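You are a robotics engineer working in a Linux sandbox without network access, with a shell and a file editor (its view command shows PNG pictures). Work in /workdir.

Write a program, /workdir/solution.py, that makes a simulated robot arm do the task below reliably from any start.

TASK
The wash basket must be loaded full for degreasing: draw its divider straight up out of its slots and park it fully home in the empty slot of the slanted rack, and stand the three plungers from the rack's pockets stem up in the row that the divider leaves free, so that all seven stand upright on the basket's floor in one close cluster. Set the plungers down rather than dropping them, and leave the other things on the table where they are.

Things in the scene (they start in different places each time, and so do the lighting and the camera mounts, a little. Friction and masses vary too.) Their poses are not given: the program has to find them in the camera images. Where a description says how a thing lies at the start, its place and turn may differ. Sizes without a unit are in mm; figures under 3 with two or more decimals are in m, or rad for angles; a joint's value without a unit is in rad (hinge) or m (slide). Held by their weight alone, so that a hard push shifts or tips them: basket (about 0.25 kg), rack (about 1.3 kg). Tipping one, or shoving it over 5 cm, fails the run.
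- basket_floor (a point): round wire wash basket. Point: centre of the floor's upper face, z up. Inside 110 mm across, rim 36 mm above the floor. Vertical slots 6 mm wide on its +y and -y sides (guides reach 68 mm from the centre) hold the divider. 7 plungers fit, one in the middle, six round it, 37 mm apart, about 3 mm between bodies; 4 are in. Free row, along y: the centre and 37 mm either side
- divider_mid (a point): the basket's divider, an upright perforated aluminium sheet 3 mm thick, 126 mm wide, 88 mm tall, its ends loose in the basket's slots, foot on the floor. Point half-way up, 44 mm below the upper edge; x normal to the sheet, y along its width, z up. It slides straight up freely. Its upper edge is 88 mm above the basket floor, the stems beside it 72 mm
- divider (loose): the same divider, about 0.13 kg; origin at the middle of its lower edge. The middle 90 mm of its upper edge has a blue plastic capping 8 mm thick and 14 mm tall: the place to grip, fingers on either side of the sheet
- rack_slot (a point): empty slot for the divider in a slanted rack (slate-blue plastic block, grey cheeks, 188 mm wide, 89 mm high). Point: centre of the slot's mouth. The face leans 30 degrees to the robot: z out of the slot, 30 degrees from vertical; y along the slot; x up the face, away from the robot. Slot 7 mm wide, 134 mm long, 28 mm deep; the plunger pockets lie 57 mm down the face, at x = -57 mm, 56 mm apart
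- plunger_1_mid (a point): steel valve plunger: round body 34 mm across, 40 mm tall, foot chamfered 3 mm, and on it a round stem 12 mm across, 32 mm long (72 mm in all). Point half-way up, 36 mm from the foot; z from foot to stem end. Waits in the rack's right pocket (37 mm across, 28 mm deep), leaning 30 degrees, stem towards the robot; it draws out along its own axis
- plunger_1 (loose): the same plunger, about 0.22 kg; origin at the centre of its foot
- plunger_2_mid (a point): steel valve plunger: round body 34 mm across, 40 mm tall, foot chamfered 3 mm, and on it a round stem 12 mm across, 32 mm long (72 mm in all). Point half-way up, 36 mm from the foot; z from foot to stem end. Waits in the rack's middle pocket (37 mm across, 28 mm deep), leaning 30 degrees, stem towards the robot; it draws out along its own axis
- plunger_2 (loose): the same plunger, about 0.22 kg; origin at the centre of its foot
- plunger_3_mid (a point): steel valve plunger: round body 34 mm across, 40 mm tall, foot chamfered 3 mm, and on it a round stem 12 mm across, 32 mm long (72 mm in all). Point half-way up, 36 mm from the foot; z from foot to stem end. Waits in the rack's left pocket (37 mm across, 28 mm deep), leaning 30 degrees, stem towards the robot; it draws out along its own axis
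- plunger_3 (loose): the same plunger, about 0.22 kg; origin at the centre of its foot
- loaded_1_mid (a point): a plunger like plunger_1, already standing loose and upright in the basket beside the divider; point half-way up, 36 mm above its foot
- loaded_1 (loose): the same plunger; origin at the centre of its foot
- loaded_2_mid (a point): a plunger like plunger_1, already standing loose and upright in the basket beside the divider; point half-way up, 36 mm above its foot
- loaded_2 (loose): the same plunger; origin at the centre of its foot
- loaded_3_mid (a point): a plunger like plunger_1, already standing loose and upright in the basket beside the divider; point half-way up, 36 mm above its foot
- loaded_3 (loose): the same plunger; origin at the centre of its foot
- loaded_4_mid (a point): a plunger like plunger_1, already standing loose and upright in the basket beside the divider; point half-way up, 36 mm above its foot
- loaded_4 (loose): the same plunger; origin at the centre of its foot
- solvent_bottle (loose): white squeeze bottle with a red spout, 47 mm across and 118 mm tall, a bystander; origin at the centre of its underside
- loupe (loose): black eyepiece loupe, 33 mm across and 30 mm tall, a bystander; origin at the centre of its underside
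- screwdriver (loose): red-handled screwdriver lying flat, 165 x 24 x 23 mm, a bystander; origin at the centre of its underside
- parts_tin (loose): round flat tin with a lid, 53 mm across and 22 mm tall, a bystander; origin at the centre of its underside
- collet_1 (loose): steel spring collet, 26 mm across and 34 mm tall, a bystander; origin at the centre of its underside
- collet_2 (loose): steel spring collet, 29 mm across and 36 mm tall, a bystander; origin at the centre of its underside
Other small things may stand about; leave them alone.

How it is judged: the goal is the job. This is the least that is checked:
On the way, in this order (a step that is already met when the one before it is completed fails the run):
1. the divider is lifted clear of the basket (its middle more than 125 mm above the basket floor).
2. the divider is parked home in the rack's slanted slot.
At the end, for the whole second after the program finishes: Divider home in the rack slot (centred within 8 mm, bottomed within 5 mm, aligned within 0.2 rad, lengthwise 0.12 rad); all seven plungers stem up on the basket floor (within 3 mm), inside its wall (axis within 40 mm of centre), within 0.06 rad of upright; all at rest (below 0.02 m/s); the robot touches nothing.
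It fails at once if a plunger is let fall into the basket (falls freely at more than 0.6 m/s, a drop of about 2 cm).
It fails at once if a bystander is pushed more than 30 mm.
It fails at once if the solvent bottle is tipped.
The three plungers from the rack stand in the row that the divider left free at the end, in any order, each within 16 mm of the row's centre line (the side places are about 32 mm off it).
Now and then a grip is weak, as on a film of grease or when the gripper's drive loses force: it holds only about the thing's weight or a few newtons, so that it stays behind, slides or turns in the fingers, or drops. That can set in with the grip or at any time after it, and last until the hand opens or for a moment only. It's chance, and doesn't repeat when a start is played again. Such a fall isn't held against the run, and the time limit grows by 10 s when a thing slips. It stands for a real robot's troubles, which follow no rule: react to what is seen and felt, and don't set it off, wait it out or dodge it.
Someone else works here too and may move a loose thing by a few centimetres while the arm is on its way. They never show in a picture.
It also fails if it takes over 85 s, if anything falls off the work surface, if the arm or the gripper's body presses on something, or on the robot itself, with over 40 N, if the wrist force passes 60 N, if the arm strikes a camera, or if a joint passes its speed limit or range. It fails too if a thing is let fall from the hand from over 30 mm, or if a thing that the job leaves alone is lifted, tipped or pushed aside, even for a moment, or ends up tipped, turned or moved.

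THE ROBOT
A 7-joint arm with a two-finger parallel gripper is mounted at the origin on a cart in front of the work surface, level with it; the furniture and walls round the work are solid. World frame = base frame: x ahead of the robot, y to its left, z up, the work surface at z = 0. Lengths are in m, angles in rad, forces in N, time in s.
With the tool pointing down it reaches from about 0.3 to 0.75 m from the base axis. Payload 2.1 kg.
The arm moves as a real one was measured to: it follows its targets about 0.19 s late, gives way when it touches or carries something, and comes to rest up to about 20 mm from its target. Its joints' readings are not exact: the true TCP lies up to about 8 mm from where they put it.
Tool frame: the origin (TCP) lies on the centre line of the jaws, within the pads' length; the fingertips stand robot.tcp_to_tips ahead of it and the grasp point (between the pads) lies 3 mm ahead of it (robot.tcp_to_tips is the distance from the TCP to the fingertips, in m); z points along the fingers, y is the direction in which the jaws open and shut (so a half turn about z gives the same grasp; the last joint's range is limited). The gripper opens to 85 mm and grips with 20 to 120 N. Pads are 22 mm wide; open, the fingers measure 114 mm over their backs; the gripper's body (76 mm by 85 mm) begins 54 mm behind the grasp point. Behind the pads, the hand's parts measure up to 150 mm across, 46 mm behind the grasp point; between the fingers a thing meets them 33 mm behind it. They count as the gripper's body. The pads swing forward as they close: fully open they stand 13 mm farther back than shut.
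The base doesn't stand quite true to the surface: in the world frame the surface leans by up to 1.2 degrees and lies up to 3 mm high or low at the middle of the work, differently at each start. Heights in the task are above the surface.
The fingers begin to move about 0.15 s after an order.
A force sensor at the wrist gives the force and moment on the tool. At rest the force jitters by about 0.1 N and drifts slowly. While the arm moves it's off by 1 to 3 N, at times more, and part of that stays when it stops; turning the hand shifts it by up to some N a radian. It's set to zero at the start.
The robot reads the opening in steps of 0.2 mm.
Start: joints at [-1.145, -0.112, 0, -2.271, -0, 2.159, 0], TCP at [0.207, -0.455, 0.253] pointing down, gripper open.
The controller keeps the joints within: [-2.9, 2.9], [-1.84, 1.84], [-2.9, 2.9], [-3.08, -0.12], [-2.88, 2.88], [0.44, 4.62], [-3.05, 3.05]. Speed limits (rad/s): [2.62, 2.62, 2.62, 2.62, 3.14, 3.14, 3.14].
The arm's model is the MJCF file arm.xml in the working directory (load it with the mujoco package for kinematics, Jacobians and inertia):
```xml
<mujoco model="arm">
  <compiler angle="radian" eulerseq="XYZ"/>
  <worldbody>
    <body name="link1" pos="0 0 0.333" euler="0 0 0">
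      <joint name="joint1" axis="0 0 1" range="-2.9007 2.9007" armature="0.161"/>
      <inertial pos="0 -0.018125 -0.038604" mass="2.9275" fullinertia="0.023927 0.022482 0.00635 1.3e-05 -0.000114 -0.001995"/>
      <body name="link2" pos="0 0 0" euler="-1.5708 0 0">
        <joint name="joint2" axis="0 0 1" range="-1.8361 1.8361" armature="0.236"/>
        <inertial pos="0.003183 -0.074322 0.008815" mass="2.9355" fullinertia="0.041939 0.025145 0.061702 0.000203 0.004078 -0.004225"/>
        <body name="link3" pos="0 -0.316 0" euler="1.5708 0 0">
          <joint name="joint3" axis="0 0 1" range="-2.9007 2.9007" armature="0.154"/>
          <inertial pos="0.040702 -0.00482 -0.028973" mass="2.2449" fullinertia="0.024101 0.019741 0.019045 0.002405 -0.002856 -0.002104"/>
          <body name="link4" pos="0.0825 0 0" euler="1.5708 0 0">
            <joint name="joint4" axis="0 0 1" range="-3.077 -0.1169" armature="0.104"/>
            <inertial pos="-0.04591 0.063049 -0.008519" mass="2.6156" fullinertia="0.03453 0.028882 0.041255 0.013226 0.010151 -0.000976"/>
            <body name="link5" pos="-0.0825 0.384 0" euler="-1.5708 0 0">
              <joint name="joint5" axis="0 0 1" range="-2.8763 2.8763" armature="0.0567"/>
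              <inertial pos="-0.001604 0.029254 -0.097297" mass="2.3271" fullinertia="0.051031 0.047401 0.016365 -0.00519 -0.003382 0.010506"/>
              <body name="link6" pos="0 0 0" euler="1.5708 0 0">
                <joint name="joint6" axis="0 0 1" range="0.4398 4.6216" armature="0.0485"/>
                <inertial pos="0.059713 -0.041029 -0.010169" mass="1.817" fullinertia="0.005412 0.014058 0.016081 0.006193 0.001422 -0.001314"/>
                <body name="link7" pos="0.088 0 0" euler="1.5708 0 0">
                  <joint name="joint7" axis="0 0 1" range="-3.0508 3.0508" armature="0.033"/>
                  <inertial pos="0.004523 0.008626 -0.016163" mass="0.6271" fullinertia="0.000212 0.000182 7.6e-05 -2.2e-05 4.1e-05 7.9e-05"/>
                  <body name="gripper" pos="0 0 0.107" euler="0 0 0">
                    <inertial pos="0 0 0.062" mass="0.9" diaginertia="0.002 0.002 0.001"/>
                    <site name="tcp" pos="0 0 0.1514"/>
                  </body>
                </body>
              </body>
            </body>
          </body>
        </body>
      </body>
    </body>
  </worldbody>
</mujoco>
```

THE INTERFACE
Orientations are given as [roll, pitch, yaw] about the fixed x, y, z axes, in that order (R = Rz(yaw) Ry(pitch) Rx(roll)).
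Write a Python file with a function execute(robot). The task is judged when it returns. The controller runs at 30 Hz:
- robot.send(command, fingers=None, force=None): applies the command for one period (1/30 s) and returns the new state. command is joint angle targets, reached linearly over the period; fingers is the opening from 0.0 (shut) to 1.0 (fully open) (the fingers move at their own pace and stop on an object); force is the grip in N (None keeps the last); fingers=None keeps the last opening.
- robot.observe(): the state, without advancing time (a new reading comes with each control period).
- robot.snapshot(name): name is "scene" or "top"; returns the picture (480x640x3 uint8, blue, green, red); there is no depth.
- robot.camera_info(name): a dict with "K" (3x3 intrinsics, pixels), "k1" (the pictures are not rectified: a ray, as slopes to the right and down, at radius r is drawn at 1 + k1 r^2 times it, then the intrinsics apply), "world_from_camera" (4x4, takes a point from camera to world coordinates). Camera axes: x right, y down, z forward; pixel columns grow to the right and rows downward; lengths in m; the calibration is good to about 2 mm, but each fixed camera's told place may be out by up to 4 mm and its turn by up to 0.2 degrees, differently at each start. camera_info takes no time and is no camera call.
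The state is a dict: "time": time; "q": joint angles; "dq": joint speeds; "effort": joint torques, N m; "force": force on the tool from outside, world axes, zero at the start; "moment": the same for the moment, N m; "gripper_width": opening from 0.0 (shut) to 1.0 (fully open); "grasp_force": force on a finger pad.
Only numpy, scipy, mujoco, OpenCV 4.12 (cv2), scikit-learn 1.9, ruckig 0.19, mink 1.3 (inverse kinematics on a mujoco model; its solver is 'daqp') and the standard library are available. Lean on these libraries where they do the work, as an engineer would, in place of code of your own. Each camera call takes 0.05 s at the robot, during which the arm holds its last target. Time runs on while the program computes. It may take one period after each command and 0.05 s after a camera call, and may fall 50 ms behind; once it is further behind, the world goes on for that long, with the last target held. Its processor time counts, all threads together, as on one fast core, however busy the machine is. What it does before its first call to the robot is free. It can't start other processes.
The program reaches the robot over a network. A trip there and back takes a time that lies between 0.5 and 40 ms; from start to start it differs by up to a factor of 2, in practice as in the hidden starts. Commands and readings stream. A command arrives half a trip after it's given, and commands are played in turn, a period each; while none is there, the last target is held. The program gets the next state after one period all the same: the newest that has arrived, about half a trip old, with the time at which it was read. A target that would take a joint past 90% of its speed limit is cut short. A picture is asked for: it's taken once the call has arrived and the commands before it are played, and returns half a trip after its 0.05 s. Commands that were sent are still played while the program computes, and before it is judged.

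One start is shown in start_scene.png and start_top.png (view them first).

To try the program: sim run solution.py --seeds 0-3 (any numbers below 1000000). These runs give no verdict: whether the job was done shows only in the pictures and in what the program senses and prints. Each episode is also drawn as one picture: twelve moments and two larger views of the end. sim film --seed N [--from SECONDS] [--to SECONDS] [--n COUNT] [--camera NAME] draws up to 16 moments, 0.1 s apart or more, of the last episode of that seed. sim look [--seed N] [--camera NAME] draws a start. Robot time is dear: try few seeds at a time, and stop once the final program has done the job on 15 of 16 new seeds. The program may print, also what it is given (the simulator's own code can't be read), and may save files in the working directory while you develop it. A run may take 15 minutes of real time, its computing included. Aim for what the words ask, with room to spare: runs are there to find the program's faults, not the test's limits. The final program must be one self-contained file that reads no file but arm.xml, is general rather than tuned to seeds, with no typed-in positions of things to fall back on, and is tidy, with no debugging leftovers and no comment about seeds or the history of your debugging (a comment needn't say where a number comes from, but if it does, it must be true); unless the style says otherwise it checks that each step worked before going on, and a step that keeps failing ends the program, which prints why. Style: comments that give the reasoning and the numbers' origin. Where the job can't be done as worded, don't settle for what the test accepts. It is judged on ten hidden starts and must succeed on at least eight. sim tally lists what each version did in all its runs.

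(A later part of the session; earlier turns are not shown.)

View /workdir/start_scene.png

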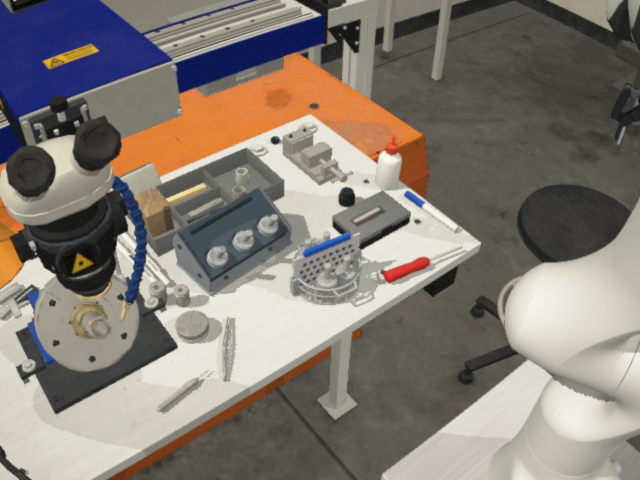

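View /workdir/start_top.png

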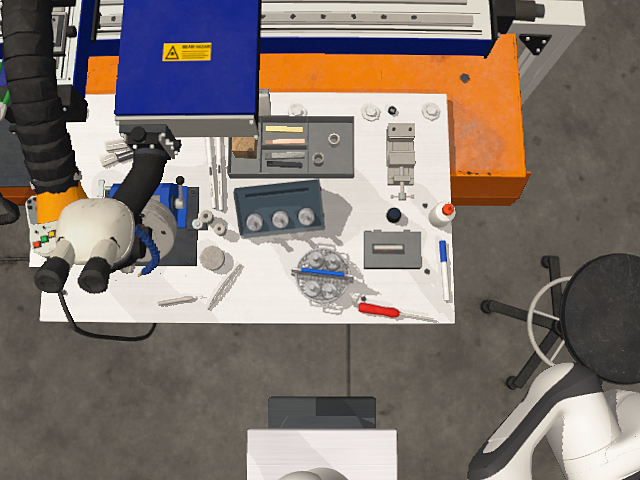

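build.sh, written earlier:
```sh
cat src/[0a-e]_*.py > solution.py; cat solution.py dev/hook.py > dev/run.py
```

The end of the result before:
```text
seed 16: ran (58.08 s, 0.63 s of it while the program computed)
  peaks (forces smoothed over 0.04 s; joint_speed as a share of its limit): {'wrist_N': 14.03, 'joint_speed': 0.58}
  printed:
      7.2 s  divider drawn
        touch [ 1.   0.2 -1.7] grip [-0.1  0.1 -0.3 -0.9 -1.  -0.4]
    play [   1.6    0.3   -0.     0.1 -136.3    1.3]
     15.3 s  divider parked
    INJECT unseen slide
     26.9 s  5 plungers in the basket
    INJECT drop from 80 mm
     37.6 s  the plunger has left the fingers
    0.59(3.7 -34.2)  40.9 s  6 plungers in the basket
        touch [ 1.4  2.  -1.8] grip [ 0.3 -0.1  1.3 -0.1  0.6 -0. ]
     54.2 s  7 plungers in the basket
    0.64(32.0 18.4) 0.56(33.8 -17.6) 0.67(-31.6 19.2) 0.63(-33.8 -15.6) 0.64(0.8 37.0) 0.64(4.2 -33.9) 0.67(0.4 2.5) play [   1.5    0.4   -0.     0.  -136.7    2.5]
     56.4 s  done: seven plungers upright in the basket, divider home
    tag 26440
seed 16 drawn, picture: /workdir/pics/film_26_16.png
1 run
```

```bash
cd /workdir; sed -n '1,720p' solution.py | awk 'NR<=175 || NR>=395' ; awk 'length>120{print FILENAME": "NR": "length}' solution.py; wc -l solution.py
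```

```bash
cd /workdir; sed -n '176,394p;720,800p' solution.py
```

```text
"""Load the wash basket: park its divider in the rack, then stand three plungers in it.

The slot and the gaps in the basket leave 2 to 3 mm, while the cameras and the arm's
readings are each out by more than that. Three things close the gap:

* World fits edge models of the parts and of the fingertips to the pictures. One
  Kalman filter holds the parts' poses together with the errors of the cameras and
  the joints, so that only the small error of hand against part remains.
* Arm cancels the friction and sag of the soft arm, and follows paths to about 1 mm.
* Job makes each last approach by feel, checks each step, and looks for a part again
  if it has been moved or has slipped.
"""
import itertools
from collections import deque, namedtuple

import cv2
import mink
import mujoco
import numpy as np
from ruckig import InputParameter, Ruckig, Trajectory

cv2.setNumThreads(1)

# ---------------------------------------------------------------- dimensions
# From the task description (metres).
BODY_R, BODY_H, STEM_R, PLUNGER_H = 0.017, 0.040, 0.006, 0.072
SHEET_T, SHEET_W, SHEET_H = 0.003, 0.126, 0.088
CAP_T, CAP_W = 0.008, 0.090
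SLOT_T, SLOT_W, DEPTH, LEAN = 0.007, 0.134, 0.028, np.radians(30)
PITCH, RIM_H = 0.037, 0.036
PLUNGER_KG, DIVIDER_KG = 0.22, 0.13
STROKE, PAD_W, TIPS = 0.085, 0.022, 0.022
# Feet of the plungers in the rack's frame. They rest against the lower wall of
# their pockets, (37 - 34) / 2 mm below the centre at x = -57 mm.
POCKETS = [np.array([-0.0585, y, -DEPTH]) for y in (0.056, 0.0, -0.056)]
# Feet of the four loaded plungers in the basket's frame: a hexagon less its y axis.
LOADED = [PITCH * np.array([sx * np.sqrt(0.75), sy * 0.5, 0]) for sx in (1, -1) for sy in (1, -1)]
# Not in the description: fitted to camera pictures and to contact heights.
SLOT_HEIGHT, FLOOR_HEIGHT = 0.0792, 0.0043              # slot mouth and basket floor over the table
FACE_TOP, FACE_BOTTOM, FACE_Y = 0.0118, -0.085, 0.088   # the rack's slate-blue face
RIM_R, RIM_Z, WIRE_R = 0.0565, 0.0348, 0.0014           # centre line and radius of the rim wire
BEAD_R, BEAD_Y, BEAD_Z = 0.0037, 0.0405, 0.0845         # the capping as it shows: a round bead
SHOULDER_R, SHOULDER_Z = 0.016, 0.0378                  # outline of a plunger's bright shoulder
PAD_T, PAD_SHORT = 0.009, 0.0017                        # a pad as it shows, ending short of the tip

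X, Y, Z = np.eye(3)


class Failure(Exception):
    """A step could not be done; the message says why."""


class Slipped(Exception):
    """The part is no longer in the hand; it has to be looked for."""


def pose(p=(0, 0, 0), turn=(0, 0, 0)):
    """4x4 transform from a position and a rotation vector."""
    T = np.eye(4)
    T[:3, :3] = cv2.Rodrigues(np.asarray(turn, float))[0]
    T[:3, 3] = p
    return T


def inv(T):
    out = np.eye(4)
    out[:3, :3] = T[:3, :3].T
    out[:3, 3] = -T[:3, :3].T @ T[:3, 3]
    return out


def apply(T, points):
    return np.asarray(points) @ T[:3, :3].T + T[:3, 3]


def shifted(T, offset):
    """T moved by an offset given in world axes."""
    return pose(offset) @ T


def rotvec(R):
    quat, vec = np.zeros(4), np.zeros(3)
    mujoco.mju_mat2Quat(quat, np.ascontiguousarray(R[:3, :3]).ravel())
    mujoco.mju_quat2Vel(vec, quat, 1.0)
    return vec


def tips_ahead(opening):
    """Fingertips ahead of the TCP. They swing on an arc, here one that gives the stated 13 mm."""
    return TIPS - 0.0572 + np.sqrt(0.0575 ** 2 - (opening / 2 - 0.0055) ** 2)


class Kinematics:
    """Forward and inverse kinematics of arm.xml."""

    def __init__(self):
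        self.model = mujoco.MjModel.from_xml_path("arm.xml")
        self.data = mujoco.MjData(self.model)
        self.config = mink.Configuration(self.model)
        self.reach = mink.FrameTask("tcp", "site", position_cost=1.0, orientation_cost=0.3)
        self.place = mink.FrameTask("tcp", "site", position_cost=1.0, orientation_cost=0.0)
        self.tidy = mink.PostureTask(self.model, cost=[0, 0, 0.008, 0, 0.005, 0, 0])
        self.tidy.set_target(np.zeros(7))
        self.near = mink.PostureTask(self.model, cost=0.03)
        self.limits = [mink.ConfigurationLimit(self.model, min_distance_from_limits=0.06)]

    def fk(self, q):
        self.data.qpos[:] = q
        mujoco.mj_kinematics(self.model, self.data)
        T = np.eye(4)
        T[:3, :3] = self.data.site_xmat[0].reshape(3, 3)
        T[:3, 3] = self.data.site_xpos[0]
        return T

    def _solve(self, T, q, tasks, steps, damping):
        tasks[0].set_target(mink.SE3.from_matrix(T))
        self.config.update(q)
        for _ in range(steps):
            step = mink.solve_ik(self.config, tasks, 1.0, "daqp", damping=damping ** 2, limits=self.limits)
            self.config.integrate_inplace(step / max(1.0, np.abs(step).max() / 0.35), 1.0)
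            if np.abs(step).max() < 2e-3:
                break
        return self.config.q

    # At the rack's lean, joints 1 and 3 and joints 5 and 7 are nearly parallel, and the
    # last degree of sideways tilt can cost a radian at the joints. So only the short
    # approaches are solved closely; on the way there the tool's turn is let go a little.
    def follow(self, T, q):
        """The least joint motion from q that takes the tool to a nearby pose T."""
        return self._solve(T, q, [self.reach], 2, 0.01)

    def pin(self, point, q):
        """The least joint motion from q that takes the TCP to a nearby point."""
        return self._solve(pose(point), q, [self.place], 2, 0.01)

    def pass_by(self, T, q):
        """Joint angles that come close to pose T without straying far from q."""
        self.near.set_target(q)
        return self._solve(T, q, [self.reach, self.near], 6, 0.01)

    def reach_pose(self, T):
        """Joint angles for any pose T, with the elbow up and the wrist little twisted."""
        azimuth, heading = np.arctan2(T[1, 3], T[0, 3]), np.arctan2(T[1, 0], T[0, 0])
        q = np.array([azimuth, 0.2, 0, -2.4, 0, 2.6, np.clip(azimuth - heading, -2.7, 2.7)])
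        for steps, damping in ((5, 0.05), (20, 0.015)):
            q = self._solve(T, q, [self.reach, self.tidy], steps, damping)
        miss = self.fk(q) - T
        if np.abs(miss[:3, 3]).max() > 0.005 or np.abs(miss).max() > 0.1:
            raise Failure(f"the arm cannot reach {np.round(T[:3, 3], 3)}")
        return q

    def dynamics(self, q):
        """Jacobians at the flange and at the TCP, and the inertia matrix."""
        m, d = self.model, self.data
        d.qpos[:] = q
        mujoco.mj_fwdPosition(m, d)
        flange, tcp, inertia = np.zeros((6, 7)), np.zeros((6, 7)), np.zeros((7, 7))
        mujoco.mj_jacBody(m, d, flange[:3], flange[3:], m.body("gripper").id)
        mujoco.mj_jacSite(m, d, tcp[:3], tcp[3:], 0)
        for row, unit in zip(inertia, np.eye(7)):
            mujoco.mj_mulM(m, d, row, unit)
        return flange, tcp, inertia


# ---------------------------------------------------------------- edge models
# An edge model is an array with one row per sample: point (3), tangent (3), a
# direction that leads out of the surface (3), colour channel, and polarity
# (+1: the inside has more of the channel, -1: less, 0: either).
GREY, BLUE = 0, 1
BRIGHT, DARK, BLUISH, EITHER = (GREY, 1), (GREY, -1), (BLUE, 1), (GREY, 0)
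SPACING = 0.003     # about two pixels between samples


def rows(points, tangents, outward, look):
    out = np.zeros((len(points), 11))
        gain = self.P @ H.T @ np.linalg.inv(H @ self.P @ H.T + np.diag(np.square(sigma)))
        self.x -= gain @ r
        self.P -= gain @ H @ self.P

    def root(self):
        values, vectors = np.linalg.eigh(self.P)
        return vectors * np.sqrt(np.maximum(values, 0))


# A rigid thing to look for: its pose as a function of the belief, the blocks that
# the pose depends on, and its edges as a function of the eye in the thing's frame.
Thing = namedtuple("Thing", "pose blocks edges")


class Sighting:
    """One thing in one picture, linearised about the present belief."""

    EDGE_PX = 0.6       # scatter of single edge samples
    COMMON_PX = 0.2     # error shared by all samples, so that no view is over-trusted

    def __init__(self, world, thing, picture):
        self.belief, self.picture, camera = world.belief, picture, picture.camera
        T, eye = thing.pose(), world.camera_pose(camera)[:3, 3]
        edges = thing.edges(apply(inv(T), eye))
        # Thin out edges seen end-on, which would pile their samples on to a few pixels.
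        rays = edges[:, :3] - apply(inv(T), eye)
        sine = np.linalg.norm(np.cross(rays, edges[:, 3:6]), axis=1) / np.linalg.norm(rays, axis=1)
        share = np.clip(2 * sine - 0.3, 0, 1)
        edges = edges[np.diff(np.floor(np.cumsum(share)), prepend=0) > 0]
        self.edges = edges = edges[world.occluders.visible(eye, apply(T, edges[:, :3]))]
        self.enough = len(edges) >= 20
        if not self.enough:
            return

        def pixels(points=edges[:, :3]):
            return world.project(camera, apply(thing.pose(), points))

        self.pixels, J = self.belief.linearise(pixels, thing.blocks + [camera.name])
        along, out = (pixels(edges[:, :3] + 1e-4 * edges[:, k:k + 3]) - self.pixels for k in (3, 6))
        normals = along[:, ::-1] * [1, -1] / np.linalg.norm(along, axis=1, keepdims=True)
        self.normals = normals * np.where((normals * out).sum(1) < 0, -1, 1)[:, None]
        # In whitened coordinates the prior is a unit ball; two more are the common error.
        self.root = self.belief.root()
        self.J = np.concatenate([J @ self.root, np.tile(self.COMMON_PX * np.eye(2), (len(edges), 1, 1))], 2)
        self.u = np.zeros(self.J.shape[2])

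    def search(self):
        """Grid search over the three most uncertain image motions, out to 3 sigma."""
        n = len(self.edges)
        _, spread, modes = np.linalg.svd(self.J.reshape(2 * n, -1), full_matrices=False)
        spread = spread[:3] / np.sqrt(n)                    # pixels per standard deviation
        step = max(1.0, (np.prod(6 * spread + 1) / 12000) ** (1 / 3))
        axes = [np.arange(-round(3 * s / step), round(3 * s / step) + 1) * step / s for s in spread]
        grid = np.stack(np.meshgrid(*axes), -1).reshape(-1, 3)
        grid = grid[(grid ** 2).sum(1) < 12]
        some = slice(None, None, 1 + n * len(grid) // 1000000)
        trials = self.pixels[some] + np.tensordot(grid, (self.J[some] @ modes[:3].T).transpose(2, 0, 1), 1)
        support = self.picture.support(trials, self.normals[some], self.edges[some])
        self.u = grid[np.argmax(support - 0.004 * (grid ** 2).sum(1))] @ modes[:3]

    def refine(self):
        """Robust fit to the contrast peaks near the edges; returns the support."""
        A = np.einsum("ni,nij->nj", self.normals, self.J)
        index = np.arange(len(A))
        for reach in (2.0, 1.5, 1.25):
            offsets = np.arange(-reach, reach + 0.01, 0.25)
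            at = self.pixels + self.J @ self.u
            c = self.picture.contrast(at + offsets[:, None, None] * self.normals, self.normals, self.edges)
            # The centroid of the peak's top is steadier than its highest sample.
            peak = c.argmax(0)
            top = np.maximum(c - 0.8 * c[peak, index], 0) + 1e-9
            found = A @ self.u + offsets @ top / top.sum(0)
            quality = c[peak, index] / (c[peak, index] + 5) * (peak > 0) * (peak < len(offsets) - 1)
            for _ in range(3):
                weight = quality / (1 + ((found - A @ self.u) / self.EDGE_PX) ** 2) / self.EDGE_PX ** 2
                self.information = np.eye(A.shape[1]) + A.T @ (weight[:, None] * A)
                self.u = np.linalg.solve(self.information, A.T @ (weight * found))
        return float(self.picture.support((self.pixels + self.J @ self.u)[None], self.normals, self.edges)[0])

    def accept(self):
        self.belief.x += self.root @ self.u[:-2]
        self.belief.P = self.root @ np.linalg.inv(self.information)[:-2, :-2] @ self.root.T


class World:
    """What is known about the cameras, the arm's joint offsets, the table and the parts."""

    def __init__(self, kinematics, cameras):
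        self.kin, self.cameras, self.occluders = kinematics, cameras, Occluders()
        self.belief = b = Belief()
        # Spreads follow the limits in the task: cameras 4 mm and 0.2 degrees, the TCP
        # 8 mm, the table 3 mm and 1.2 degrees.
        for name in cameras:
            b.reset(name, 0, [0.0025] * 3 + [0.002] * 3 + [0.003])     # place, turn, focal length
        b.reset("joints", 0, [0.004] * 7)
        b.reset("table", 0, [0.002, 0.01, 0.01])
        for name in ("grip", "play", "stray"):      # small corrections to poses, set when needed
            b.reset(name, 0, [0.0] * 6)
        self.middle = np.zeros(3)       # where the table's height is reckoned
        self.in_rack, self.in_basket = list(POCKETS), list(LOADED)
        self.divider_in, self.held, self.grip = "basket", None, np.eye(4)

    # Poses in the world, as functions of the belief.
    def correction(self, name):
        return pose(self.belief[name][:3], self.belief[name][3:6])

    def camera_pose(self, camera):
        return camera.told @ self.correction(camera.name)

    def project(self, camera, points):
        return camera.project(apply(inv(self.camera_pose(camera)), points), self.belief[camera.name][6])

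    def tool(self, q):
        return self.kin.fk(q + self.belief["joints"])

    def on_table(self, name, height):
        (z, roll, pitch), (x, y, yaw) = self.belief["table"], self.belief[name]
        table = pose(self.middle + z * Z, (roll, pitch, 0))
        return table @ pose(np.array([x, y, height]) - self.middle, yaw * Z)

    def rack(self):
        return self.on_table("rack", SLOT_HEIGHT) @ pose(turn=-LEAN * Y)

    def basket(self):
        return self.on_table("basket", FLOOR_HEIGHT)

    def divider(self):
        """The divider where it stands, with its play in the slots."""
        seat = self.basket() if self.divider_in == "basket" else self.rack() @ pose(-DEPTH * Z)
        return seat @ self.correction("play")

    def in_hand(self):
        """Pose of the held part in the tool frame."""
        return self.correction("grip") @ self.grip

    def tool_for(self, T):
        """The tool pose that puts the held part at T."""
        return T @ inv(self.in_hand())

    def seat_divider(self, where):
        """Expect the divider in the basket's slots, or leaning on the lower lip of the rack's."""
        self.divider_in = where
        lean = 0.0 if where == "basket" else -(SLOT_T - SHEET_T) / DEPTH
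        self.belief.reset("play", [-lean * 0.01, 0, 0, 0, lean, 0], [0.0008, 0.0012, 0.0003, 0.002, 0.015, 0.007])

    def take(self, kind, standing, grasp, q):
        """Record that the part at standing() is now held, about as `grasp` intended.

        The pads centre the part and square it up; along the pads it stays as it stood.
        """
        self.held, self.grip = kind, inv(grasp)
        self.belief.reset("grip", 0, [0.02, 0.0002, 0.02, 0.003, 0.1, 0.003])

        def mismatch():
            held, stood = self.in_hand(), inv(self.tool(q)) @ standing()
            return np.r_[(held - stood)[:3, 3], rotvec(held @ inv(stood))[1]]

        self.belief.constrain(mismatch, list(self.belief.blocks), [0.0015, 0.002, 0.001, 0.01])

    def held_in(self, frame, q):
        """Origin of the held part in the given frame."""
        return (inv(frame) @ self.tool(q) @ self.in_hand())[:3, 3]

    def touch(self, frame, height, q):
        """Record that the held part rests at this height in frame()."""
        self.belief.constrain(lambda: self.held_in(frame(), q)[2:] - height, list(self.belief.blocks), [0.0008])

    # Things to look for.
    def stand_thing(self, name):
        """The "rack" or the "basket", with the plungers that are in it."""
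        if name == "rack":
            return Thing(self.rack, ["table", "rack"], lambda eye: rack_edges(eye, self.in_rack))
        return Thing(self.basket, ["table", "basket"], lambda eye: basket_edges(eye, self.in_basket))

    def divider_thing(self):
        covered = RIM_H + 0.006 if self.divider_in == "basket" else DEPTH
        return Thing(self.divider, ["table", self.divider_in, "play"], lambda eye: divider_edges(eye, covered))

    def pads_thing(self, picture):
        return Thing(lambda: self.tool(picture.q), ["joints"], lambda eye: pad_edges(eye, picture.opening))

    def held_thing(self, picture, sunk=-1.0):
        """The part in the hand; a divider's lowest `sunk` metres may be inside the slot."""
        def edges(eye):
            return divider_edges(eye, sunk) if self.held == "divider" else plunger_edges(np.zeros(3), eye, EITHER)

        return Thing(lambda: self.tool(picture.q) @ self.in_hand(), ["joints", "grip"], edges)

    def stray_thing(self, base, edges):
        """One plunger by itself, near the pose `base`."""
        return Thing(lambda: base @ self.correction("stray"), ["stray"], edges)

    def arrange_occluders(self, picture):
        tool = self.tool(picture.q)
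        poses = {}
        for name in ("link4", "link5", "link6", "link7", "gripper"):
            body = self.kin.data.body(name)
            poses[name] = pose(body.xpos, rotvec(body.xmat.reshape(3, 3)))
        for i in (0, 1):
            poses[f"finger{i}"] = tool @ pose(turn=i * np.pi * Z) @ pose(
                (0, picture.opening / 2, tips_ahead(picture.opening)))
        plungers = [self.rack() @ pose(p) for p in self.in_rack] + [self.basket() @ pose(p) for p in self.in_basket]
        if self.held == "plunger":
            plungers.append(tool @ self.in_hand())
        poses.update({f"plunger{i}": T for i, T in enumerate(plungers)})
        poses["divider"] = tool @ self.in_hand() if self.held == "divider" else self.divider()
        self.occluders.arrange(poses)

    def sight(self, thing, picture):
        """Fit a thing without yet believing the fit; returns the sighting and its support."""
        self.arrange_occluders(picture)
        sighting = Sighting(self, thing, picture)
        if not sighting.enough:
            return sighting, 0.0
        sighting.search()
        return sighting, sighting.refine()

    def see(self, thing, picture, least=0.3):
        """Fit a thing and update the belief if its edges are really there."""
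        sighting, support = self.sight(thing, picture)
        if support >= least:
            sighting.accept()
        return support >= least

    def follow(self, thing, pictures, jump, least=0.25):
        """Like see(), for a thing whose last block may have jumped by about `jump`.

        A fit far from where the thing was is believed only if it is clearly the better
        one. Returns the best support and whether the thing has moved.
        """
        def fit():
            supports, counts = [], []
            for picture in pictures:
                sighting, support = self.sight(thing, picture)
                if support >= least:
                    sighting.accept()
                supports.append(support)
                counts.append(len(sighting.edges) + 1)
            return np.average(supports, weights=counts)

        before = self.belief.save()
        near, unmoved = fit(), self.belief.save()
        self.belief.restore(before)
        self.belief.loosen(thing.blocks[-1], jump)
        if fit() < max(least, 1.1 * near + 0.02):
            self.belief.restore(unmoved)
            return near, False
        # Fit once more, now that the model is drawn from the right place.
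        self.belief.loosen(thing.blocks[-1], 0.15 * np.array(jump))
        return fit(), True

    def fit_stray(self, base, edges, pictures, spread):
        """Mean support for one plunger near `base`, and its offset. The belief is left as it was."""
        saved, supports = self.belief.save(), []
        self.belief.reset("stray", 0, spread)
        for picture in pictures:
            sighting, support = self.sight(self.stray_thing(base, edges), picture)
            if sighting.enough:
                sighting.accept()
                supports.append(support)
        offset = self.belief["stray"][:3].copy()
        self.belief.restore(saved)
        return np.mean(supports or [0.0]), offset

    def pocket_support(self, pocket, pictures):
        return self.fit_stray(self.rack() @ pose(pocket), lambda eye: plunger_edges(np.zeros(3), eye, BRIGHT, DEPTH),
                              pictures, [0.001, 0.001, 0, 0, 0, 0])[0]

    def fit_upright(self, foot, pictures, spread):
        """Support for a plunger standing near `foot` in the basket's frame, and where its foot is."""
        def edges(eye):
            on_table = np.linalg.norm(foot) > RIM_R     # then no mesh hides its body
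            return plunger_edges(np.zeros(3), eye, EITHER) if on_table else standing_edges(np.zeros(3), eye)

        support, offset = self.fit_stray(self.basket() @ pose(foot), edges, pictures, [spread, spread, 0, 0, 0, 0])
        return support, foot + offset

    # First detection, over all that the arm can reach.
    CELL = 0.002

    def plan_view(self, picture, height):
        """The picture redrawn on a level plane, and the x, y of each cell."""
        xy = np.dstack(np.meshgrid(np.arange(0.28, 0.78, self.CELL), np.arange(-0.35, 0.35, self.CELL), indexing="ij"))
        points = np.dstack([xy, np.full(xy.shape[:2], height)])
        pixels = self.project(picture.camera, points)
        return cv2.remap(picture.image, pixels.astype(np.float32), None, cv2.INTER_LINEAR).astype(np.float32), xy

    def detect_rack(self, top):
        """x, y, yaw of the slot, from the three bright plungers on the dark face."""
        shoulder = apply(pose(turn=-LEAN * Y), POCKETS[1] + BODY_H * Z)
        view, xy = self.plan_view(top, SLOT_HEIGHT + shoulder[2])
        grey = view.mean(2)
        u, v = np.meshgrid(np.arange(-25, 26) * self.CELL, np.arange(-45, 46) * self.CELL, indexing="ij")
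        best = (0.0,)
        for yaw in np.arange(-0.6, 0.61, 0.06):
            x, y = u * np.cos(yaw) + v * np.sin(yaw), v * np.cos(yaw) - u * np.sin(yaw)
            discs = np.hypot(x, np.minimum(np.abs(y), np.abs(np.abs(y) - POCKETS[0][1]))) < BODY_R
            face = (np.abs(y) < 0.084) & (x > -0.018) & (x < 0.04)
            match = cv2.matchTemplate(grey, discs.astype(np.float32), cv2.TM_CCOEFF_NORMED, mask=face.astype(np.float32))
            match = np.where(np.abs(match) <= 1, match, 0)
            i, j = np.unravel_index(match.argmax(), match.shape)
            best = max(best, (match[i, j], *xy[i + 25, j + 45], yaw))
        if best[0] < 0.6:
            raise Failure("the rack with its three plungers is not in the top picture")
        _, x, y, yaw = best
        return x - shoulder[0] * np.cos(yaw), y - shoulder[0] * np.sin(yaw), yaw

    def detect_cap(self, top):
        """x, y, yaw of the blue bar that best fits the capping's 90 x 8 mm."""
        view, xy = self.plan_view(top, FLOOR_HEIGHT + SHEET_H - 0.003)
        blue = (view[..., 0] - view[..., 2] > 55) & (view[..., 0] - view[..., 1] > 30)
        count, labels = cv2.connectedComponents(blue.astype(np.uint8))
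        bars = []
        for label in range(1, count):
            cells = xy[labels == label]
            if len(cells) > 60:
                spread, axes = np.linalg.eigh(np.cov(cells.T))
                width, length = np.sqrt(12 * spread)        # sides of a uniform bar
                misfit = abs(length - CAP_W) + 2 * abs(width - CAP_T)
                bars.append((misfit, *cells.mean(0), np.arctan(axes[1, 0] / axes[0, 0])))
        if not bars or min(bars)[0] > 0.03:
            raise Failure("the divider's blue capping is not in the top picture")
        return min(bars)[1:]

    def survey(self, pictures):
        """Find the rack, the basket and the divider in both pictures."""
solution.py: 693: 121
1304 solution.py
```

```text
    out[:, :3], out[:, 3:6], out[:, 6:9], out[:, 9:] = points, tangents, outward, look
    return out


def line(a, b, outward, look):
    a, b = np.asarray(a, float), np.asarray(b, float)
    length = np.linalg.norm(b - a)
    n = max(2, int(length / SPACING))
    return rows(a + np.outer((np.arange(n) + 0.5) / n, b - a), (b - a) / length, outward, look)


def circle(centre, radius, look):
    angle = np.linspace(0, 2 * np.pi, int(2 * np.pi * radius / SPACING), endpoint=False)
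    radial = np.c_[np.cos(angle), np.sin(angle), 0 * angle]
    return rows(centre + radius * radial, np.cross(Z, radial), radial, look)


def rectangle(x0, x1, half_y, look):
    return np.vstack([line([x0, -half_y, 0], [x0, half_y, 0], -X, look),
                      line([x1, -half_y, 0], [x1, half_y, 0], X, look),
                      line([x0, -half_y, 0], [x1, -half_y, 0], -Y, look),
                      line([x0, half_y, 0], [x1, half_y, 0], Y, look)])


def box_outline(centre, size, eye, look):
    """The edges of a box between a face turned to the eye and one turned away."""
    centre, half, axes, out = np.asarray(centre, float), np.asarray(size) / 2, np.eye(3), []
    for (i, j, k), si, sj in itertools.product([(0, 1, 2), (1, 2, 0), (2, 0, 1)], (1, -1), (1, -1)):
        ni, nj = si * axes[i], sj * axes[j]
        mid = centre + half[i] * ni + half[j] * nj
        if (ni @ (eye - mid) > 0) != (nj @ (eye - mid) > 0):
            out.append(line(mid - half[k] * axes[k], mid + half[k] * axes[k], ni + nj, look))
    return np.vstack(out)


def plunger_edges(foot, eye, look, sunk=0.0):
    """Outline of a plunger whose lowest `sunk` metres are inside a pocket."""
    toward = (eye - foot) * [1, 1, 0]
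    toward /= np.linalg.norm(toward)
    side, low = np.cross(Z, toward), max(sunk, 0.003)
    shoulder, base = circle(foot + SHOULDER_Z * Z, SHOULDER_R, BRIGHT), circle(foot + low * Z, BODY_R, look)
    out = [base[base[:, 6:9] @ toward > 0], circle(foot + PLUNGER_H * Z, STEM_R, BRIGHT),
           shoulder[shoulder[:, 6:9] @ toward < 0] if sunk else shoulder]
    for s in (side, -side):
        out.append(line(foot + BODY_R * s + low * Z, foot + BODY_R * s + BODY_H * Z, s, look))
        if not sunk:
            out.append(line(foot + STEM_R * s + (BODY_H + 0.004) * Z, foot + STEM_R * s + PLUNGER_H * Z, s, EITHER))
    return np.vstack(out)


def standing_edges(foot, eye):
    """The part of a plunger that shows above the basket's wire mesh."""
    edges = plunger_edges(foot, eye, EITHER)
    return edges[edges[:, 2] > foot[2] + RIM_H]


def rack_edges(eye, pockets):
    return np.vstack([rectangle(-SLOT_T / 2, SLOT_T / 2, SLOT_W / 2, DARK),
                      rectangle(FACE_BOTTOM, FACE_TOP, FACE_Y, BLUISH)]
                     + [plunger_edges(foot, eye, BRIGHT, DEPTH) for foot in pockets])


def basket_edges(eye, feet):
    rim = circle(RIM_Z * Z, RIM_R, EITHER)
    across = np.cross(rim[:, 3:6], eye - rim[:, :3])
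    across /= np.linalg.norm(across, axis=1, keepdims=True)
    return np.vstack([rows(rim[:, :3] + s * WIRE_R * across, rim[:, 3:6], s * across, EITHER) for s in (1, -1)]
                     + [standing_edges(foot, eye) for foot in feet])


def divider_edges(eye, hidden_below=-1.0):
    """The sheet's outline, and the capping, which shows as a round blue bead."""
    sheet = box_outline(SHEET_H / 2 * Z, (SHEET_T, SHEET_W, SHEET_H), eye, EITHER)
    out = [sheet[(sheet[:, 2] < SHEET_H - 1e-4) & (sheet[:, 2] > hidden_below)]]
    view = (eye - BEAD_Z * Z) / np.linalg.norm(eye - BEAD_Z * Z)
    across = np.cross(Y, view) / np.linalg.norm(np.cross(Y, view))
    along, angle = np.cross(view, across), np.linspace(-0.9, 0.9, 7)
    for s in (1, -1):
        mid = BEAD_Z * Z + s * BEAD_R * across
        out.append(line(mid - BEAD_Y * Y, mid + BEAD_Y * Y, s * across, BLUISH))
        radial = np.outer(np.cos(angle), s * along) + np.outer(np.sin(angle), across)
        out.append(rows(BEAD_Z * Z + s * BEAD_Y * Y + BEAD_R * radial, np.cross(view, radial), radial, BLUISH))
    return np.vstack(out)


def pad_edges(eye, opening):
    """The fingertips in the tool frame: black pads with grey narrow sides."""
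    tip, near, out = tips_ahead(opening) - PAD_SHORT, np.sign(eye[0]) * PAD_W / 2, []
    for s in (1, -1):
        y = s * (opening + PAD_T) / 2
        outline = box_outline([0, y, tip - 0.02], (PAD_W, PAD_T, 0.04), eye, EITHER)
        out.append(outline[outline[:, 2] > tip - 0.022])    # the links join higher up
        facing = np.sign(eye[1] - y)
        crease = np.array([near, y + facing * PAD_T / 2, tip])
        out.append(line(crease, crease - 0.03 * Z, facing * Y - np.sign(near) * X, BRIGHT))
    return np.vstack(out)


# ---------------------------------------------------------------- cameras
class Camera:
    def __init__(self, name, info):
        self.name, self.K, self.k1 = name, np.array(info["K"]), info["k1"]
        self.told = np.array(info["world_from_camera"])

    def project(self, points, zoom=0.0):
        """Pixels of points given in the camera's frame; zoom is the focal length's error."""
        slope = points[..., :2] / points[..., 2:]
        slope = slope * (1 + self.k1 * (slope ** 2).sum(-1, keepdims=True))
        return (1 + zoom) * slope * np.diag(self.K)[:2] + self.K[:2, 2]


class Picture:
    """A snapshot with the gradients of its brightness and its blueness."""

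    def __init__(self, camera, image, q, opening):
        self.camera, self.image, self.q, self.opening = camera, image, q, opening
        b, g, r = cv2.split(image.astype(np.float32))
        self.gradients = cv2.merge([cv2.Scharr(channel, -1, dx, 1 - dx, scale=1 / 32)
                                    for channel in ((b + g + r) / 3, b - r) for dx in (1, 0)])

    def contrast(self, pixels, normals, edges):
        """Step in grey levels per pixel across each edge; pixels is (trials, samples, 2)."""
        g = cv2.remap(self.gradients, pixels.astype(np.float32), None, cv2.INTER_LINEAR)
        g = np.where(edges[:, 9:10] == GREY, g[..., :2], g[..., 2:])
        nx, ny = normals.T.astype(np.float32)
        across, along = -g[..., 0] * nx - g[..., 1] * ny, g[..., 0] * ny - g[..., 1] * nx
        polarity = edges[:, 10].astype(np.float32)
        return np.maximum(np.where(polarity == 0, np.abs(across), across * polarity) - np.abs(along), 0)

    def support(self, pixels, normals, edges):
        """Mean saturated contrast: 0 for no edges, towards 1 if all are there."""
        c = self.contrast(pixels, normals, edges)
        return (c / (c + 5)).mean(-1)


class Occluders:
    """Coarse solids of the arm and the parts, to drop edges that a camera can't see."""

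    PLUNGER = ('<geom type="cylinder" size=".0165 .0195" pos="0 0 .02"/>'
               '<geom type="cylinder" size=".0055 .0155" pos="0 0 .056"/>')
    FINGER = ('<geom type="box" size=".0105 .0033 .018" pos="0 .00375 -.01875"/>'
              '<geom type="box" size=".019 .012 .02" pos="0 .016 -.05"/>')
    SOLIDS = {
        "link4": '<geom type="capsule" size=".07" fromto="0 0 0 -.0825 .15 0"/>',
        "link5": '<geom type="capsule" size=".055" fromto="0 .075 0 0 .06 -.2"/>',
        "link6": '<geom type="capsule" size=".055" fromto="0 0 0 .088 0 0"/>',
        "link7": '<geom type="cylinder" size=".05 .09" pos="0 0 .02"/>'
                 '<geom type="capsule" size=".03" fromto="0 0 .08 .045 .045 .08"/>',
        "gripper": '<geom type="cylinder" size=".042 .05" pos="0 0 .05"/>'
                   '<geom type="box" size=".019 .068 .025" pos="0 0 .085"/>',
        "finger0": FINGER, "finger1": FINGER,
        "divider": '<geom type="box" size=".001 .0625 .0435" pos="0 0 .044"/>'
                   '<geom type="box" size=".0025 .042 .0025" pos="0 0 .0845"/>',
        **dict.fromkeys([f"plunger{i}" for i in range(7)], PLUNGER)}

    def __init__(self):
        bodies = "".join(f'<body name="{n}" mocap="true">{g}</body>' for n, g in self.SOLIDS.items())
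        self.model = mujoco.MjModel.from_xml_string(f"<mujoco><worldbody>{bodies}</worldbody></mujoco>")
        self.data = mujoco.MjData(self.model)

    def arrange(self, poses):
        for i, name in enumerate(self.SOLIDS):
            T = poses.get(name, pose(-Z))
            self.data.mocap_pos[i] = T[:3, 3]
            mujoco.mju_mat2Quat(self.data.mocap_quat[i], T[:3, :3].ravel())
        mujoco.mj_kinematics(self.model, self.data)

    def visible(self, eye, points):
        rays, hit, out = points - eye, np.zeros(1, np.int32), []
        for ray, reach in zip(rays, np.linalg.norm(rays, axis=1)):
            distance = mujoco.mj_ray(self.model, self.data, eye, ray / reach, None, 1, -1, hit)
            out.append(distance < 0 or distance > reach - 0.004)
        return np.array(out)


# ---------------------------------------------------------------- estimation
class Belief:
    """Gaussian belief over named blocks of unknowns, with Kalman updates."""

    def __init__(self):
        self.x, self.P, self.blocks = np.zeros(0), np.zeros((0, 0)), {}

    def reset(self, name, mean, sigma):
        """Start a block afresh, independent of all the others."""
        n = len(sigma)
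        if name not in self.blocks:
            self.blocks[name] = slice(len(self.x), len(self.x) + n)
            self.x, self.P = np.pad(self.x, (0, n)), np.pad(self.P, (0, n))
        s = self.blocks[name]
        self.x[s], self.P[s, :], self.P[:, s] = mean, 0, 0
        self.P[s, s] = np.diag(np.square(sigma))

    def loosen(self, name, sigma):
        s = self.blocks[name]
        self.P[s, s] += np.diag(np.square(sigma))

    def save(self):
        return self.x.copy(), self.P.copy()

    def restore(self, saved):
        self.x, self.P = saved[0].copy(), saved[1].copy()

    def __getitem__(self, name):
        return self.x[self.blocks[name]]

    def linearise(self, function, names):
        """Value of function() and its derivative by the named blocks (last axis)."""
        value = function()
        J = np.zeros(value.shape + self.x.shape)
        for name in names:
            for i in range(self.blocks[name].start, self.blocks[name].stop):
                self.x[i] += 1e-5
                J[..., i] = (function() - value) / 1e-5
                self.x[i] -= 1e-5
        return value, J

    def constrain(self, residual, names, sigma):
        """Take in the fact that residual() is zero to within sigma."""
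        r, H = self.linearise(residual, names)
        """Find the rack, the basket and the divider in both pictures."""
        rack, basket = self.detect_rack(pictures[0]), self.detect_cap(pictures[0])
        self.middle[:2] = np.add(rack, basket)[:2] / 2
        self.belief.reset("rack", rack, [0.005, 0.005, 0.04])
        self.belief.reset("basket", basket, [0.005, 0.005, 0.03])
        self.seat_divider("basket")
        for name, thing in (("rack", self.stand_thing("rack")), ("divider", self.divider_thing()),
                            ("basket", self.stand_thing("basket"))):
            if not any([self.see(thing, picture) for picture in pictures]):
                raise Failure(f"the {name} does not fit its model in either picture")


# ---------------------------------------------------------------- motion
DT = 1 / 30


def profile(distance, speed, acceleration):
    """Fractions 0..1 of a jerk-limited move, one for each control period."""
    request, trajectory = InputParameter(1), Trajectory(1)
    request.target_position = [max(distance, 1e-6)]
    request.max_velocity, request.max_acceleration, request.max_jerk = [speed], [acceleration], [8 * acceleration]
    Ruckig(1).calculate(request, trajectory)
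    times = np.linspace(0, trajectory.duration, int(trajectory.duration / DT) + 2)[1:]
    return [trajectory.at_time(t)[0][0] / request.target_position[0] for t in times]


class Arm:
    """Makes the soft arm follow a tool path closely.

    Logged torques show a spring and damper on each joint, another pair on the
    flange, and dry friction. A wanted torque is therefore had by moving the joint
    target by torque / stiffness, which lets us cancel drag, friction and load.
    """

    JOINT_K, JOINT_D = np.diag([40., 30, 50, 25, 35, 25, 10]), np.diag([4., 6, 5, 5, 3, 2, 1])
    FLANGE_K, FLANGE_D = np.diag([400.] * 3 + [15.] * 3), np.diag([37.] * 3 + [2.] * 3)
    FRICTION = np.array([0.77, 1.05, 0.73, 0.95, 0.73, 0.84, 0.45])
    SAG = np.array([0, -1.4, 0, 0.45, 0.2, 0.15, 0])    # weight that the arm itself doesn't carry
    # Tuned on a model of this arm with its delay. Cancelling all the friction would make it hunt.
    SHARE, BAND, KP, KI = 0.85, 0.0015, 0.5, 1.5
    LEVER = 0.3     # from the point that the moment is read about to a held part

    def __init__(self, robot, world):
        self.robot, self.world, self.kin = robot, world, world.kin
        self.state = robot.observe()
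        self.past = deque([np.array(self.state["q"])] * 5, maxlen=5)    # references, newest last
        self.forces = deque([self.wrench()] * 4, maxlen=4)
        self.integral, self.payload = self.SAG.copy(), 0.0
        self.fingers, self.squeeze = None, None
        self.weakest = np.inf       # least pad force since this was last reset

    def wrench(self):
        return np.r_[self.state["force"], self.state["moment"]]

    def mean_wrench(self, periods):
        return np.mean(list(self.forces)[-periods:], axis=0)

    @property
    def time(self):
        return self.state["time"]

    @property
    def opening(self):
        return self.state["gripper_width"] * STROKE

    @property
    def tool(self):
        """Where the tool is."""
        return self.world.tool(self.state["q"])

    @property
    def aim(self):
        """Where the tool was last told to be."""
        return self.world.tool(self.past[-1])

    def order_fingers(self, opening, squeeze=None):
        self.fingers, self.squeeze = opening / STROKE, squeeze

    def step(self, T=None, learn=True):
        """One control period towards tool pose T (None: stay). In contact, set learn=False."""
        q, offsets = self.past[-1], self.world.belief["joints"]
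```

```bash
cd /workdir; python - <<'E'
def sub(f,*pairs):
    s=open(f).read()
    for a,b in pairs:
        assert a in s,a; s=s.replace(a,b)
    open(f,'w').write(s)
sub('src/a_geometry.py',("STROKE, PAD_W, TIPS = 0.085, 0.022, 0.022","STROKE, PAD_W, TIPS = 0.085, 0.022, 0.022               # TIPS is robot.tcp_to_tips"))
sub('src/b_vision.py',('''"""Mean saturated contrast: 0 for no edges, towards 1 if all are there."""''','''"""Mean saturated contrast: 0 for no edges, towards 1 if all are there.

        Five grey levels a pixel count half, so that a few harsh edges can't outvote many faint ones.
        """'''),
('''        self.u = grid[np.argmax(''','''        # A slight pull towards the prior settles ties, as along a straight edge.
        self.u = grid[np.argmax('''))
sub('src/c_world.py',("""            match = cv2.matchTemplate(grey, discs.astype(np.float32), cv2.TM_CCOEFF_NORMED, mask=face.astype(np.float32))
            match = np.where(np.abs(match) <= 1, match, 0)""","""            match = cv2.matchTemplate(grey, np.float32(discs), cv2.TM_CCOEFF_NORMED, mask=np.float32(face))
            match = np.where(np.abs(match) <= 1, match, 0)      # blank patches divide by zero"""),
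("Returns the best support and","Returns the support and"),("0.15 * np.array(jump)","0.15 * jump"),
("        if best[0] < 0.6:","        if best[0] < 0.6:       # the rack correlates at 0.85 to 0.9"),
("# First detection, over all that the arm can reach.","# First detection, over the table in front of the arm, in cells of about a top-camera pixel."),
("""        for name in ("grip", "play", "stray"):      # small corrections to poses, set when needed""","""        # Corrections to the poses of the held part, the standing divider and a single plunger.
        for name in ("grip", "play", "stray"):"""),
("""        lean = 0.0 if where""","""        # It leans as far as its play allows, which puts its foot about 1.5 mm up the face.
        lean = 0.0 if where"""))
E
sh dev/build.sh; sim run solution.py --seeds 100-103
```

```text
seed 100: ran (53.93 s, 0.42 s of it while the program computed)
  peaks (forces smoothed over 0.04 s; joint_speed as a share of its limit): {'wrist_N': 12.21, 'joint_speed': 0.55}
  printed:
      7.0 s  divider drawn
     15.2 s  divider parked
     25.7 s  5 plungers in the basket
     38.7 s  6 plungers in the basket
     50.1 s  7 plungers in the basket
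     52.3 s  done: seven plungers upright in the basket, divider home
seed 101: ran (52.89 s, 0.4 s of it while the program computed)
  peaks (forces smoothed over 0.04 s; joint_speed as a share of its limit): {'wrist_N': 7.19, 'joint_speed': 0.47}
  printed:
      7.0 s  divider drawn
     15.2 s  divider parked
     25.7 s  5 plungers in the basket
     37.5 s  6 plungers in the basket
     49.0 s  7 plungers in the basket
     51.3 s  done: seven plungers upright in the basket, divider home
seed 102: ran (55.53 s, 0.48 s of it while the program computed)
  peaks (forces smoothed over 0.04 s; joint_speed as a share of its limit): {'wrist_N': 7.17, 'joint_speed': 0.49}
  printed:
      7.1 s  divider drawn
     14.1 s  divider parked
     24.2 s  5 plungers in the basket
     28.6 s  the grip on the plunger is weak; gripping again
     37.5 s  6 plungers in the basket
     42.3 s  the grip on the plunger is weak; gripping again
     51.8 s  7 plungers in the basket
     53.9 s  done: seven plungers upright in the basket, divider home
seed 103: ran (51.83 s, 0.51 s of it while the program computed)
  peaks (forces smoothed over 0.04 s; joint_speed as a share of its limit): {'wrist_N': 7.18, 'joint_speed': 0.53}
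  printed:
      7.2 s  divider drawn
     14.3 s  divider parked
     24.3 s  5 plungers in the basket
     35.9 s  6 plungers in the basket
     48.0 s  7 plungers in the basket
     50.2 s  done: seven plungers upright in the basket, divider home
seed 100 drawn, picture: /workdir/pics/film_30_100.png
seed 101 drawn, picture: /workdir/pics/film_30_101.png
seed 102 drawn, picture: /workdir/pics/film_30_102.png
seed 103 drawn, picture: /workdir/pics/film_30_103.png
4 run
```

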